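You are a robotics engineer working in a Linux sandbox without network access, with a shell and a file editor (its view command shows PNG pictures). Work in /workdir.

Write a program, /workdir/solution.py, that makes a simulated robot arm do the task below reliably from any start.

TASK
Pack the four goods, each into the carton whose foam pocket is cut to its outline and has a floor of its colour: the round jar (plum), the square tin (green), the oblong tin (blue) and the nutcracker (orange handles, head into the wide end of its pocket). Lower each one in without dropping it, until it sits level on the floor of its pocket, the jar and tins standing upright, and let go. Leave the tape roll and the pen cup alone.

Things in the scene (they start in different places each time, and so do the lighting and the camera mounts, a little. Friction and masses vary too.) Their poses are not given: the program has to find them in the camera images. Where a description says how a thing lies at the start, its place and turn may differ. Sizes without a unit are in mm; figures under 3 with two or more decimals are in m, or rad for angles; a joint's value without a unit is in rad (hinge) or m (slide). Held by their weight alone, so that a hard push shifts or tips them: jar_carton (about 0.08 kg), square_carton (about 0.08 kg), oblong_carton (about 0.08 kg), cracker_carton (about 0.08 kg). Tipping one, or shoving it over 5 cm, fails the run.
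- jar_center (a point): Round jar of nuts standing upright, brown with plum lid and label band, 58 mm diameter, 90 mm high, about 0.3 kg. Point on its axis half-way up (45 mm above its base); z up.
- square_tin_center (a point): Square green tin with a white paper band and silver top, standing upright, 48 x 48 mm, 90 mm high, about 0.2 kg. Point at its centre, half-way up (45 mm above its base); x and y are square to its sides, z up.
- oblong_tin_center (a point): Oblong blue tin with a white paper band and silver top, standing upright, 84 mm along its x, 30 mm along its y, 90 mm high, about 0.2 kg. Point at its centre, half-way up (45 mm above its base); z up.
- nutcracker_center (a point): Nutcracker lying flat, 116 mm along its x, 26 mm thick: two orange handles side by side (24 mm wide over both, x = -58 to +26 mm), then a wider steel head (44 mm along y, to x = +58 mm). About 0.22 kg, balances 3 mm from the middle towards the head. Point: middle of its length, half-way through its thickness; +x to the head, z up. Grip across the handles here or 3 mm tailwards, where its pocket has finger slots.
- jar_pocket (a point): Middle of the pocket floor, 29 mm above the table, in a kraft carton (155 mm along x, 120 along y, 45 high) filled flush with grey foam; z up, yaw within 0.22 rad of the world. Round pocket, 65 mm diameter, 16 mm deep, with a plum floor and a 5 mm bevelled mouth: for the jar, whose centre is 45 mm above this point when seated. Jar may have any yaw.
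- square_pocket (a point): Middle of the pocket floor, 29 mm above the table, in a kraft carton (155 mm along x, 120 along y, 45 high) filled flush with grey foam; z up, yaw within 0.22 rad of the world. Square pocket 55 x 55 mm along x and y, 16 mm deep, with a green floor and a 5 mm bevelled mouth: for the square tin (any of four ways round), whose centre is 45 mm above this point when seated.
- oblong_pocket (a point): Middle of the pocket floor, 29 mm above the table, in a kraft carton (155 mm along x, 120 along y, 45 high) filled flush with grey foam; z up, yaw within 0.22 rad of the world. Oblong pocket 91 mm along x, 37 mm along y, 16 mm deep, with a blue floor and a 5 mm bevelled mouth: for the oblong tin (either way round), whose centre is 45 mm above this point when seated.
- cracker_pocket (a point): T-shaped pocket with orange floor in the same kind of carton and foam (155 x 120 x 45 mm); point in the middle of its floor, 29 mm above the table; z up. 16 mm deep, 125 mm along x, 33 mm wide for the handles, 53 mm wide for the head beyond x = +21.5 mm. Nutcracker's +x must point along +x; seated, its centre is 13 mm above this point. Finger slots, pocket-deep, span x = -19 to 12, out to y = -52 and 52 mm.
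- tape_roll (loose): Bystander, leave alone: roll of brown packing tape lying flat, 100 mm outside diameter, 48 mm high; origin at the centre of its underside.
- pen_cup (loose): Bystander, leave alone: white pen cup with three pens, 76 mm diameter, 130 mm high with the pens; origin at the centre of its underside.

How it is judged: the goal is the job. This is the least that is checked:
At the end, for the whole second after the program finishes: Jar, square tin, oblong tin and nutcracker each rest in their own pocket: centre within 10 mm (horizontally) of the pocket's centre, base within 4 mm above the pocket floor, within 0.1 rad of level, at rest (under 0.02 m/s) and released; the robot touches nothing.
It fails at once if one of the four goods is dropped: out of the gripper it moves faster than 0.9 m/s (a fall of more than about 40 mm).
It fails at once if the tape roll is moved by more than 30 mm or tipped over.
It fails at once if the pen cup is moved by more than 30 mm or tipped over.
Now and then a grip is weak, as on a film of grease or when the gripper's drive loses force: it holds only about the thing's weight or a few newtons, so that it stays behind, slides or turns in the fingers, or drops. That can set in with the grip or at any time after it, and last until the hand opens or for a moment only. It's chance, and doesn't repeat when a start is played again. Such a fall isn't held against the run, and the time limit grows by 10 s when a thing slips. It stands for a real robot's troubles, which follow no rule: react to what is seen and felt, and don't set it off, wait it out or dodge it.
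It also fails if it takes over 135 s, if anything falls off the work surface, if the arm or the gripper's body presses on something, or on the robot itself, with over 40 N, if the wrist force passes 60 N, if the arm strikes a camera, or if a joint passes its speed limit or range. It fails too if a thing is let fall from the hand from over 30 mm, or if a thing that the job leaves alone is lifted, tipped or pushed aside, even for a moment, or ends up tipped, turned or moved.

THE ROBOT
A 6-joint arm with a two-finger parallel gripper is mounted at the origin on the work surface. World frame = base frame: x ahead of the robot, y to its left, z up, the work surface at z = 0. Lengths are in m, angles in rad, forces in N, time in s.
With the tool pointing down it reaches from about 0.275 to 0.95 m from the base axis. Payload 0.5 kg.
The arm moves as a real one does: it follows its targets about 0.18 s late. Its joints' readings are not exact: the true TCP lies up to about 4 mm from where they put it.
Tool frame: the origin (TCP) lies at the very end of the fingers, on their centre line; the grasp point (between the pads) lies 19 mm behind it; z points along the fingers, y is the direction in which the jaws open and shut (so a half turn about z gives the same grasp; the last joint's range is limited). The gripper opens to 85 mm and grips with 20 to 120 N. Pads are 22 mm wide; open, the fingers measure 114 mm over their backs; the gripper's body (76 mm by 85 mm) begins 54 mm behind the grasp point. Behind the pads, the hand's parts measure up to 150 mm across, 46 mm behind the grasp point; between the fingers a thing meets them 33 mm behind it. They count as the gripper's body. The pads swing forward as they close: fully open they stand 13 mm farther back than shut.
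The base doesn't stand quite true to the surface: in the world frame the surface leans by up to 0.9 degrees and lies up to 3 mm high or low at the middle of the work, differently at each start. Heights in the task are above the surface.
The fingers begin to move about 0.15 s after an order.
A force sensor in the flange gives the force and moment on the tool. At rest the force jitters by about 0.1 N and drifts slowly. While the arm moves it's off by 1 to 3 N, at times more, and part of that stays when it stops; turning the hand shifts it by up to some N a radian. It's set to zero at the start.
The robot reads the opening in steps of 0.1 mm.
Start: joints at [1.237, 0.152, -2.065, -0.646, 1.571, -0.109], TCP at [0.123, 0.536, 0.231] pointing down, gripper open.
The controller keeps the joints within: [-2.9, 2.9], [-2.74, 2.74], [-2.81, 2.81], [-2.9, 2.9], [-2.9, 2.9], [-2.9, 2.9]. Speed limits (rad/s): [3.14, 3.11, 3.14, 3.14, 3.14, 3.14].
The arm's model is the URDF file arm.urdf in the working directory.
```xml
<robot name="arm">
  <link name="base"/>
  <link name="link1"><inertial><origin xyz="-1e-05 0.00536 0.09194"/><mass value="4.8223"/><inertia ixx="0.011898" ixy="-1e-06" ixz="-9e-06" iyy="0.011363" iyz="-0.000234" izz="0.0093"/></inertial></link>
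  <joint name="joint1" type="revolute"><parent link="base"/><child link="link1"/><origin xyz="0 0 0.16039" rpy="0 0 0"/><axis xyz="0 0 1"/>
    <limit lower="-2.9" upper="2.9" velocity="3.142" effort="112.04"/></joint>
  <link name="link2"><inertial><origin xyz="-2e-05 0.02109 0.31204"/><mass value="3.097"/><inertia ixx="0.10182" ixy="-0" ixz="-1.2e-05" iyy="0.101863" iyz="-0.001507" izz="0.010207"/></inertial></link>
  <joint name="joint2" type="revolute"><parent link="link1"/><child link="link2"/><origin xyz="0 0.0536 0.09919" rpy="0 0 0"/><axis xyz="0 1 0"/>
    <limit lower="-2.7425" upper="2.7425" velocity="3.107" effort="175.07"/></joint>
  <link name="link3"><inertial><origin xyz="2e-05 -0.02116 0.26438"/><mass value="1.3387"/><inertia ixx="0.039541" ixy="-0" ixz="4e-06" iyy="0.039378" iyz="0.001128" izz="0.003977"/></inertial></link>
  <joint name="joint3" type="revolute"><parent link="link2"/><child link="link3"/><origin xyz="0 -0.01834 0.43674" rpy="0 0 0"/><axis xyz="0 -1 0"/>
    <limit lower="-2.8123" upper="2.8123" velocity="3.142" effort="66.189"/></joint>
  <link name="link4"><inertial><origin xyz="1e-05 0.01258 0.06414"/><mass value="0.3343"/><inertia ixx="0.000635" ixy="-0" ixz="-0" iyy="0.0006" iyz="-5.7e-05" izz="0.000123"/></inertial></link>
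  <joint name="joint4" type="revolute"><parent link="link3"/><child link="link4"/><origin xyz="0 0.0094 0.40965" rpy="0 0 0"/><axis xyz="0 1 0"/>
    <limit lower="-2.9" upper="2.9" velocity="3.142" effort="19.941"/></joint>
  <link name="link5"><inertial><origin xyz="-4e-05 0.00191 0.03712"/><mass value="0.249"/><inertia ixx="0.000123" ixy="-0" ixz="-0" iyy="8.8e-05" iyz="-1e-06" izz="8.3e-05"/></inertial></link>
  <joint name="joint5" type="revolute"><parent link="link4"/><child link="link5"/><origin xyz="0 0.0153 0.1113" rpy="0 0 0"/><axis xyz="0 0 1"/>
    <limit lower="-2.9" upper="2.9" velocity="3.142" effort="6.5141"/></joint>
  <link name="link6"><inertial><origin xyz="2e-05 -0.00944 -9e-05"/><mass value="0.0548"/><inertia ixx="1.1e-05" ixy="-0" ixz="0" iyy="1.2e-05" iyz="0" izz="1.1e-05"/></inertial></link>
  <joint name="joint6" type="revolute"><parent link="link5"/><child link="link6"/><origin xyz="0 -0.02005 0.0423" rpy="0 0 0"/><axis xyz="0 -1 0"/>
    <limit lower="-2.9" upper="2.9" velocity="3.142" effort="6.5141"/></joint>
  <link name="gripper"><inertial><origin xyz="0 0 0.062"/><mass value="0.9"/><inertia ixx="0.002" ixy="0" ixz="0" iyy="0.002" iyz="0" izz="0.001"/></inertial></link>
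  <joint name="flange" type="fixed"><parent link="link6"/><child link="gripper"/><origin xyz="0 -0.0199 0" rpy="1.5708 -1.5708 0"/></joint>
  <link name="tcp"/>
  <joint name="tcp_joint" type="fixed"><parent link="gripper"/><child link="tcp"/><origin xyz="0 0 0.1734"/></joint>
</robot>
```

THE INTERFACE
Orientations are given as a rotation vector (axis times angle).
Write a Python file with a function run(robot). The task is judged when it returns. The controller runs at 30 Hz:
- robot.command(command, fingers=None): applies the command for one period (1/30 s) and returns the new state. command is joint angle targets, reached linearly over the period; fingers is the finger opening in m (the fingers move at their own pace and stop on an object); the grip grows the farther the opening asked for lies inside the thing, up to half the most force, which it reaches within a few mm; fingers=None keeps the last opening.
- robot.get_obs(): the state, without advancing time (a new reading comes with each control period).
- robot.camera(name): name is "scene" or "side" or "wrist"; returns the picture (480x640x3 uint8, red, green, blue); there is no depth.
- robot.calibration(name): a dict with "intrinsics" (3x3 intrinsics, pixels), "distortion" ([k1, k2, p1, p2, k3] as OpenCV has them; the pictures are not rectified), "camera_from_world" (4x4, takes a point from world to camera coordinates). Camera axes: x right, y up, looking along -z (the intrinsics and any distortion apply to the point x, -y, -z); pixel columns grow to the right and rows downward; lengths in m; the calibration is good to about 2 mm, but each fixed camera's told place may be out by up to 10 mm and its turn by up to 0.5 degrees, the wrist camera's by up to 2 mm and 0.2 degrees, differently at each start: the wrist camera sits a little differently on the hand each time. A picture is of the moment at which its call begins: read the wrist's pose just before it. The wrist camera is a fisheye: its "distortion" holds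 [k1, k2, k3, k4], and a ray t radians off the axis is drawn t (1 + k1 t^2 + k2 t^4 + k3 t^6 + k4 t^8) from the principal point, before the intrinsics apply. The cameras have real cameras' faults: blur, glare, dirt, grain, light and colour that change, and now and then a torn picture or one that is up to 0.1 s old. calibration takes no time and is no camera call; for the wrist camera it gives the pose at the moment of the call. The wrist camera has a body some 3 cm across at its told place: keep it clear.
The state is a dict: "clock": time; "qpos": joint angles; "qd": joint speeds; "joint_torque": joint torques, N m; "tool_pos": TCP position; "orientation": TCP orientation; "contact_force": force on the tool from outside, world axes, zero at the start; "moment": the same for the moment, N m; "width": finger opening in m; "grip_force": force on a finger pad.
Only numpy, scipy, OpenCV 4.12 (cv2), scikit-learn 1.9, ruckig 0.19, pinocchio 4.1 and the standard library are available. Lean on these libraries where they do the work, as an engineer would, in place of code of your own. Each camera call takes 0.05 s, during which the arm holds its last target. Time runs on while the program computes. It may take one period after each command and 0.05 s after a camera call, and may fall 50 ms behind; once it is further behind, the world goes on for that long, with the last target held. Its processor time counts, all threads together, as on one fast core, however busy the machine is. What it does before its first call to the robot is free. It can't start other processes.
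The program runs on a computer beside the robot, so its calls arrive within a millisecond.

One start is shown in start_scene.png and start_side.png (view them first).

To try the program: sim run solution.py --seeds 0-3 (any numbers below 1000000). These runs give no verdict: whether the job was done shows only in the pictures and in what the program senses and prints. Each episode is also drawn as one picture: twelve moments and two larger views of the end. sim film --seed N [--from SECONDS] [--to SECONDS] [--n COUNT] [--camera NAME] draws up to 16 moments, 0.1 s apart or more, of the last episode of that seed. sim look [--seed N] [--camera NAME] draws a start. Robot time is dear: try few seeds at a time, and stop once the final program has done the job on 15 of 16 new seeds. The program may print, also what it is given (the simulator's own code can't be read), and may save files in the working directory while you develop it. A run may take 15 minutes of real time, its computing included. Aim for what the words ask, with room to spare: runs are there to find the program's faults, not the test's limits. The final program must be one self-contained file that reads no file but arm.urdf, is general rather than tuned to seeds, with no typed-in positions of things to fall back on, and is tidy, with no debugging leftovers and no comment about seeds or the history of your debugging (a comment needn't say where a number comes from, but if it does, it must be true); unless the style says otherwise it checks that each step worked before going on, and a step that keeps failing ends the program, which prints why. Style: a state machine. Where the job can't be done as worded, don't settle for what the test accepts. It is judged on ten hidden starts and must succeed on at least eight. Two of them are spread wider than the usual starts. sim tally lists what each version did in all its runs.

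View /workdir/start_scene.png

View /workdir/start_side.png

```bash
cd /workdir; ls -la; sim --help; sim run --help; sim look --help; sim film --help; nproc; python -V
```

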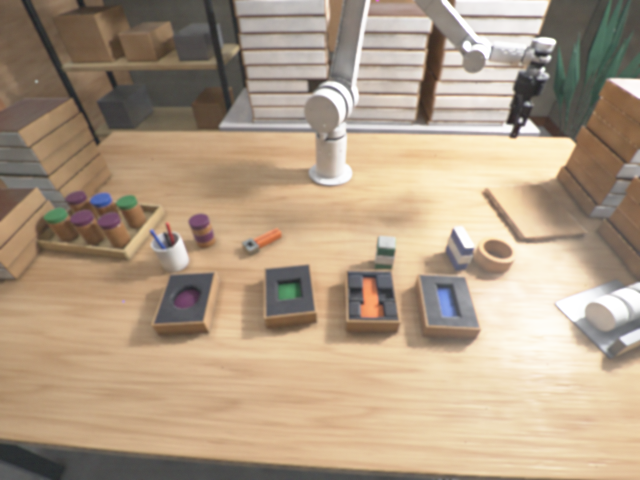

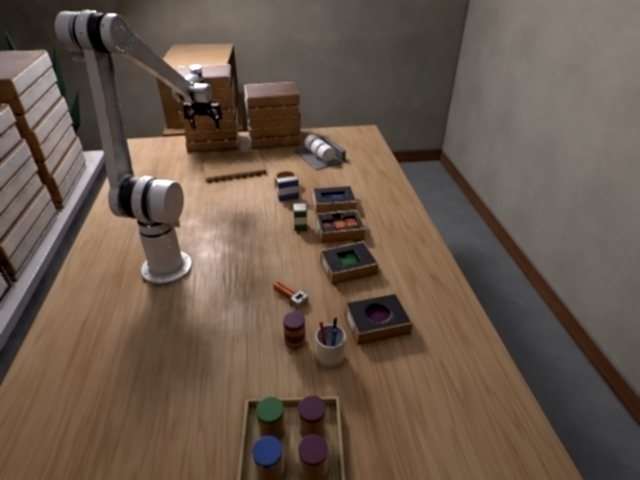

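```text
total 700
drwxr-xr-x  3 agent agent   4096 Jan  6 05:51 .
drwxr-xr-x 23 root  root    4096 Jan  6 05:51 ..
-rw-r--r--  1 agent agent   3036 Jan  1  1970 arm.urdf
drwxr-xr-x  2 agent agent   4096 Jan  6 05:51 pics
-rw-r--r--  1 agent agent 344693 Jan  1  1970 start_scene.png
-rw-r--r--  1 agent agent 349732 Jan  1  1970 start_side.png
usage: sim [-h] {run,look,film,tally} ...

positional arguments:
  {run,look,film,tally}

options:
  -h, --help            show this help message and exit
usage: sim run [-h] [--seeds SEEDS] [--film] program

positional arguments:
  program

options:
  -h, --help     show this help message and exit
  --seeds SEEDS
  --film
usage: sim look [-h] [--seed SEED] [--camera CAMERA]

options:
  -h, --help       show this help message and exit
  --seed SEED
  --camera CAMERA
usage: sim film [-h] [--seed SEED] [--from START] [--to STOP] [--n N]
                [--camera CAMERA]

options:
  -h, --help       show this help message and exit
  --seed SEED
  --from START
  --to STOP
  --n N
  --camera CAMERA
4
Python 3.13.15
```

```bash
cd /workdir; ls pics; for s in 0 1 2 3; do sim look --seed $s; done; sim look --seed 0 --camera wrist; ls pics; sim tally; python -c "import cv2,pinocchio,ruckig,scipy;print(cv2.__version__)"; python -c "import matplotlib"
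```

```text
picture: /workdir/pics/look_1.png
picture: /workdir/pics/look_2.png
picture: /workdir/pics/look_3.png
picture: /workdir/pics/look_4.png
picture: /workdir/pics/look_5.png
look_1.png
look_2.png
look_3.png
look_4.png
look_5.png
no runs yet
4.12.0
Traceback (most recent call last):
  File "<string>", line 1, in <module>
    import matplotlib
ModuleNotFoundError: No module named 'matplotlib'
```

```bash
cd /workdir; for s in 4 5 6 7 8 9 10 11; do sim look --seed $s; done; python -c "
import cv2,numpy as np
ims=[cv2.imread(f'pics/look_{i}.png') for i in [1,2,3,4,6,7,8,9,10,11,12,13]]
print([i.shape for i in ims])
ims=[i[120:400] for i in ims]
cv2.imwrite('m.png',np.vstack([np.hstack(ims[i:i+3]) for i in range(0,12,3)]))
"
```

View /workdir/m.png

View /workdir/pics/look_5.png

```text
picture: /workdir/pics/look_6.png
picture: /workdir/pics/look_7.png
picture: /workdir/pics/look_8.png
picture: /workdir/pics/look_9.png
picture: /workdir/pics/look_10.png
picture: /workdir/pics/look_11.png
picture: /workdir/pics/look_12.png
picture: /workdir/pics/look_13.png
[(480, 640, 3), (480, 640, 3), (480, 640, 3), (480, 640, 3), (480, 640, 3), (480, 640, 3), (480, 640, 3), (480, 640, 3), (480, 640, 3), (480, 640, 3), (480, 640, 3), (480, 640, 3)]
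```

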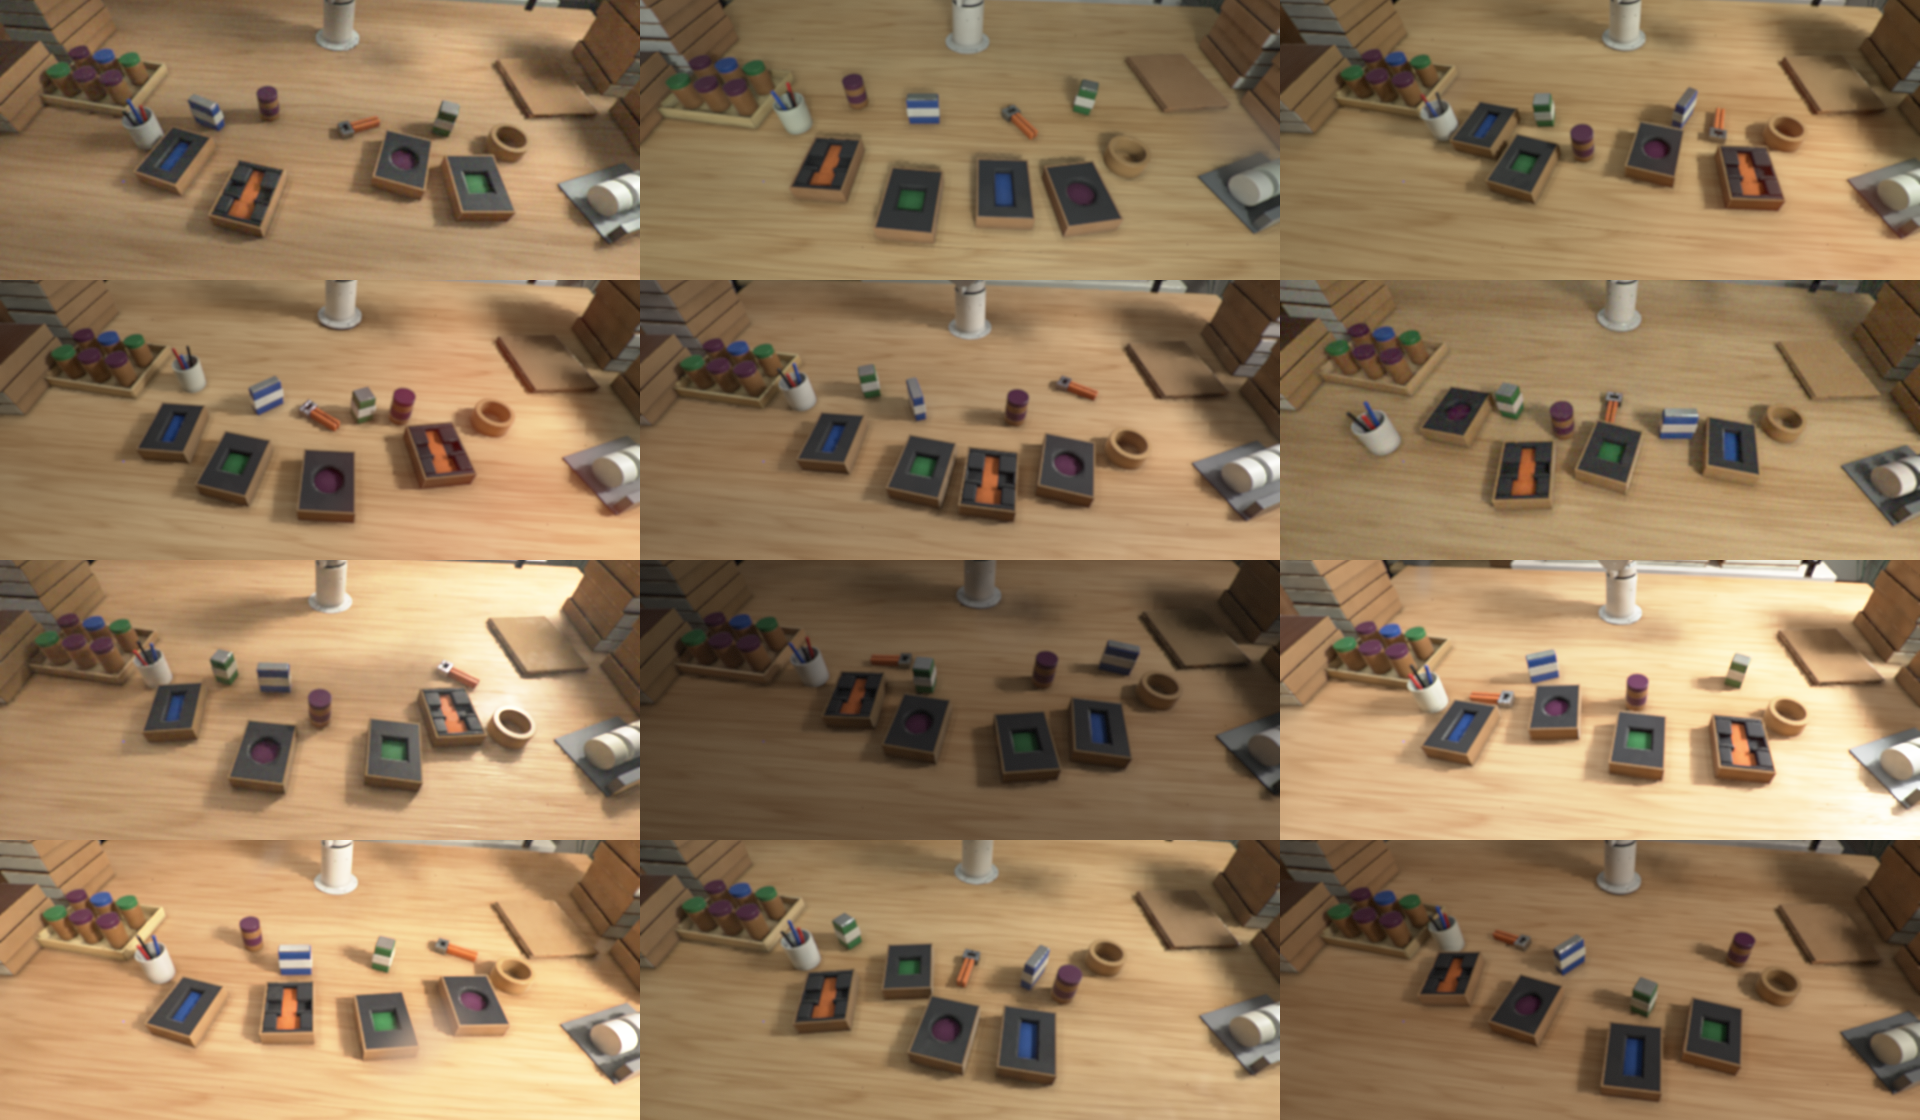

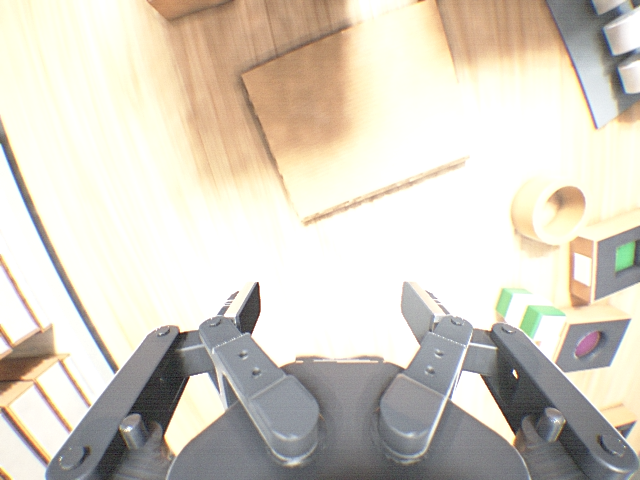

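```bash
cd /workdir; mkdir -p dev data; cat > dev/p0.py <<'E'
import numpy as np, pickle, os
def run(robot):
    np.set_printoptions(precision=4,suppress=True)
    o=robot.get_obs(); print(o)
    for n in ("scene","side","wrist"):
        c=robot.calibration(n); print(n,c); print(np.linalg.inv(c["camera_from_world"]))
    from scipy.spatial.transform import Rotation as R
    T=np.eye(4);T[:3,:3]=R.from_rotvec(o["orientation"]).as_matrix();T[:3,3]=o["tool_pos"]
    print(np.linalg.inv(T)@np.linalg.inv(c["camera_from_world"]))
    print(os.getcwd(), os.listdir('.'), dir(robot))
E
sim run dev/p0.py --seeds 0
```

```text
seed 0: ran (1.3 s)
  peaks (forces smoothed over 0.04 s; joint_speed as a share of its limit): {'wrist_N': 0.02, 'joint_speed': 0.0}
  printed:
    {'clock': 0.0, 'qpos': array([ 1.2368,  0.1522, -2.0659, -0.6454,  1.5708, -0.1092]), 'qd': array([ 0.0008, -0.0005, -0.0017, -0.0005, -0.0016,  0.0007]), 'joint_torque': array([  0.0007, -16.579 ,   9.6934,  -2.0523,  -0.007 ,   0.0074]), 'tool_pos': array([0.1224, 0.5357, 0.2306]), 'orientation': array([ 2.4558,  1.9576, -0.0025]), 'contact_force': array([0., 0., 0.]), 'moment': array([-0.0001, -0.0008,  0.0005]), 'grip_force': 0.0, 'width': 0.0854}
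    scene {'intrinsics': array([[333.4286,   0.    , 322.3571],
           [  0.    , 333.4286, 248.0714],
           [  0.    ,   0.    ,   1.    ]]), 'distortion': array([-0.0317,  0.    ,  0.    ,  0.    ,  0.    ]), 'camera_from_world': array([[-0.1055,  0.9943,  0.0173,  0.0507],
           [-0.737 , -0.0899,  0.6699,  0.3184],
           [ 0.6676,  0.0579,  0.7422, -1.2324],
           [ 0.    ,  0.    ,  0.    ,  1.    ]])}
    [[-0.1055 -0.737   0.6676  1.0628]
     [ 0.9943 -0.0899  0.0579  0.0496]
     [ 0.0173  0.6699  0.7422  0.7006]
     [ 0.      0.      0.      1.    ]]
    side {'intrinsics': array([[438.3467,   0.    , 319.5   ],
           [  0.    , 438.3467, 239.5   ],
           [  0.    ,   0.    ,   1.    ]]), 'distortion': array([-0.05,  0.06,  0.  ,  0.  ,  0.  ]), 'camera_from_world': array([[ 0.9926, -0.1213,  0.0024, -0.4954],
           [ 0.0719,  0.6042,  0.7936, -0.0755],
           [-0.0977, -0.7876,  0.6085, -1.4229],
           [ 0.    ,  0.    ,  0.    ,  1.    ]])}
    [[ 0.9926  0.0719 -0.0977  0.3581]
     [-0.1213  0.6042 -0.7876 -1.135 ]
     [ 0.0024  0.7936  0.6085  0.9269]
     [ 0.      0.      0.      1.    ]]
    wrist {'intrinsics': array([[237.05,   0.  , 319.5 ],
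           [  0.  , 237.6 , 239.5 ],
           [  0.  ,   0.  ,   1.  ]]), 'distortion': array([0.3497, 0.0012, 0.    , 0.    ]), 'camera_from_world': array([[ 0.9748, -0.2231, -0.0004,  0.0066],
           [ 0.2139,  0.9352, -0.2823, -0.4903],
           [ 0.0634,  0.2751,  0.9593, -0.5331],
           [ 0.    ,  0.    ,  0.    ,  1.    ]])}
    [[ 0.9748  0.2139  0.0634  0.1323]
     [-0.2231  0.9352  0.2751  0.6067]
     [-0.0004 -0.2823  0.9593  0.373 ]
     [ 0.      0.      0.      1.    ]]
    [[-0.0002  0.9598  0.2806  0.0711]
     [ 1.      0.0002  0.0002 -0.0063]
     [ 0.0002  0.2806 -0.9598 -0.1425]
     [ 0.      0.      0.      1.    ]]
    /workdir ['start_scene.png', 'start_side.png', 'dev', 'data', 'pics', 'arm.urdf', 'm.png'] ['PlanningError', '__class__', '__delattr__', '__dict__', '__dir__', '__doc__', '__eq__', '__format__', '__ge__', '__getattribute__', '__getstate__', '__gt__', '__hash__', '__init__', '__init_subclass__', '__le__', '__lt__', '__module__', '__ne__', '__new__', '__reduce__', '__reduce_ex__', '__repr__', '__setattr__', '__sizeof__', '__str__', '__subclasshook__', '__weakref__', 'calibration', 'camera', 'command', 'get_obs']
1 run
```

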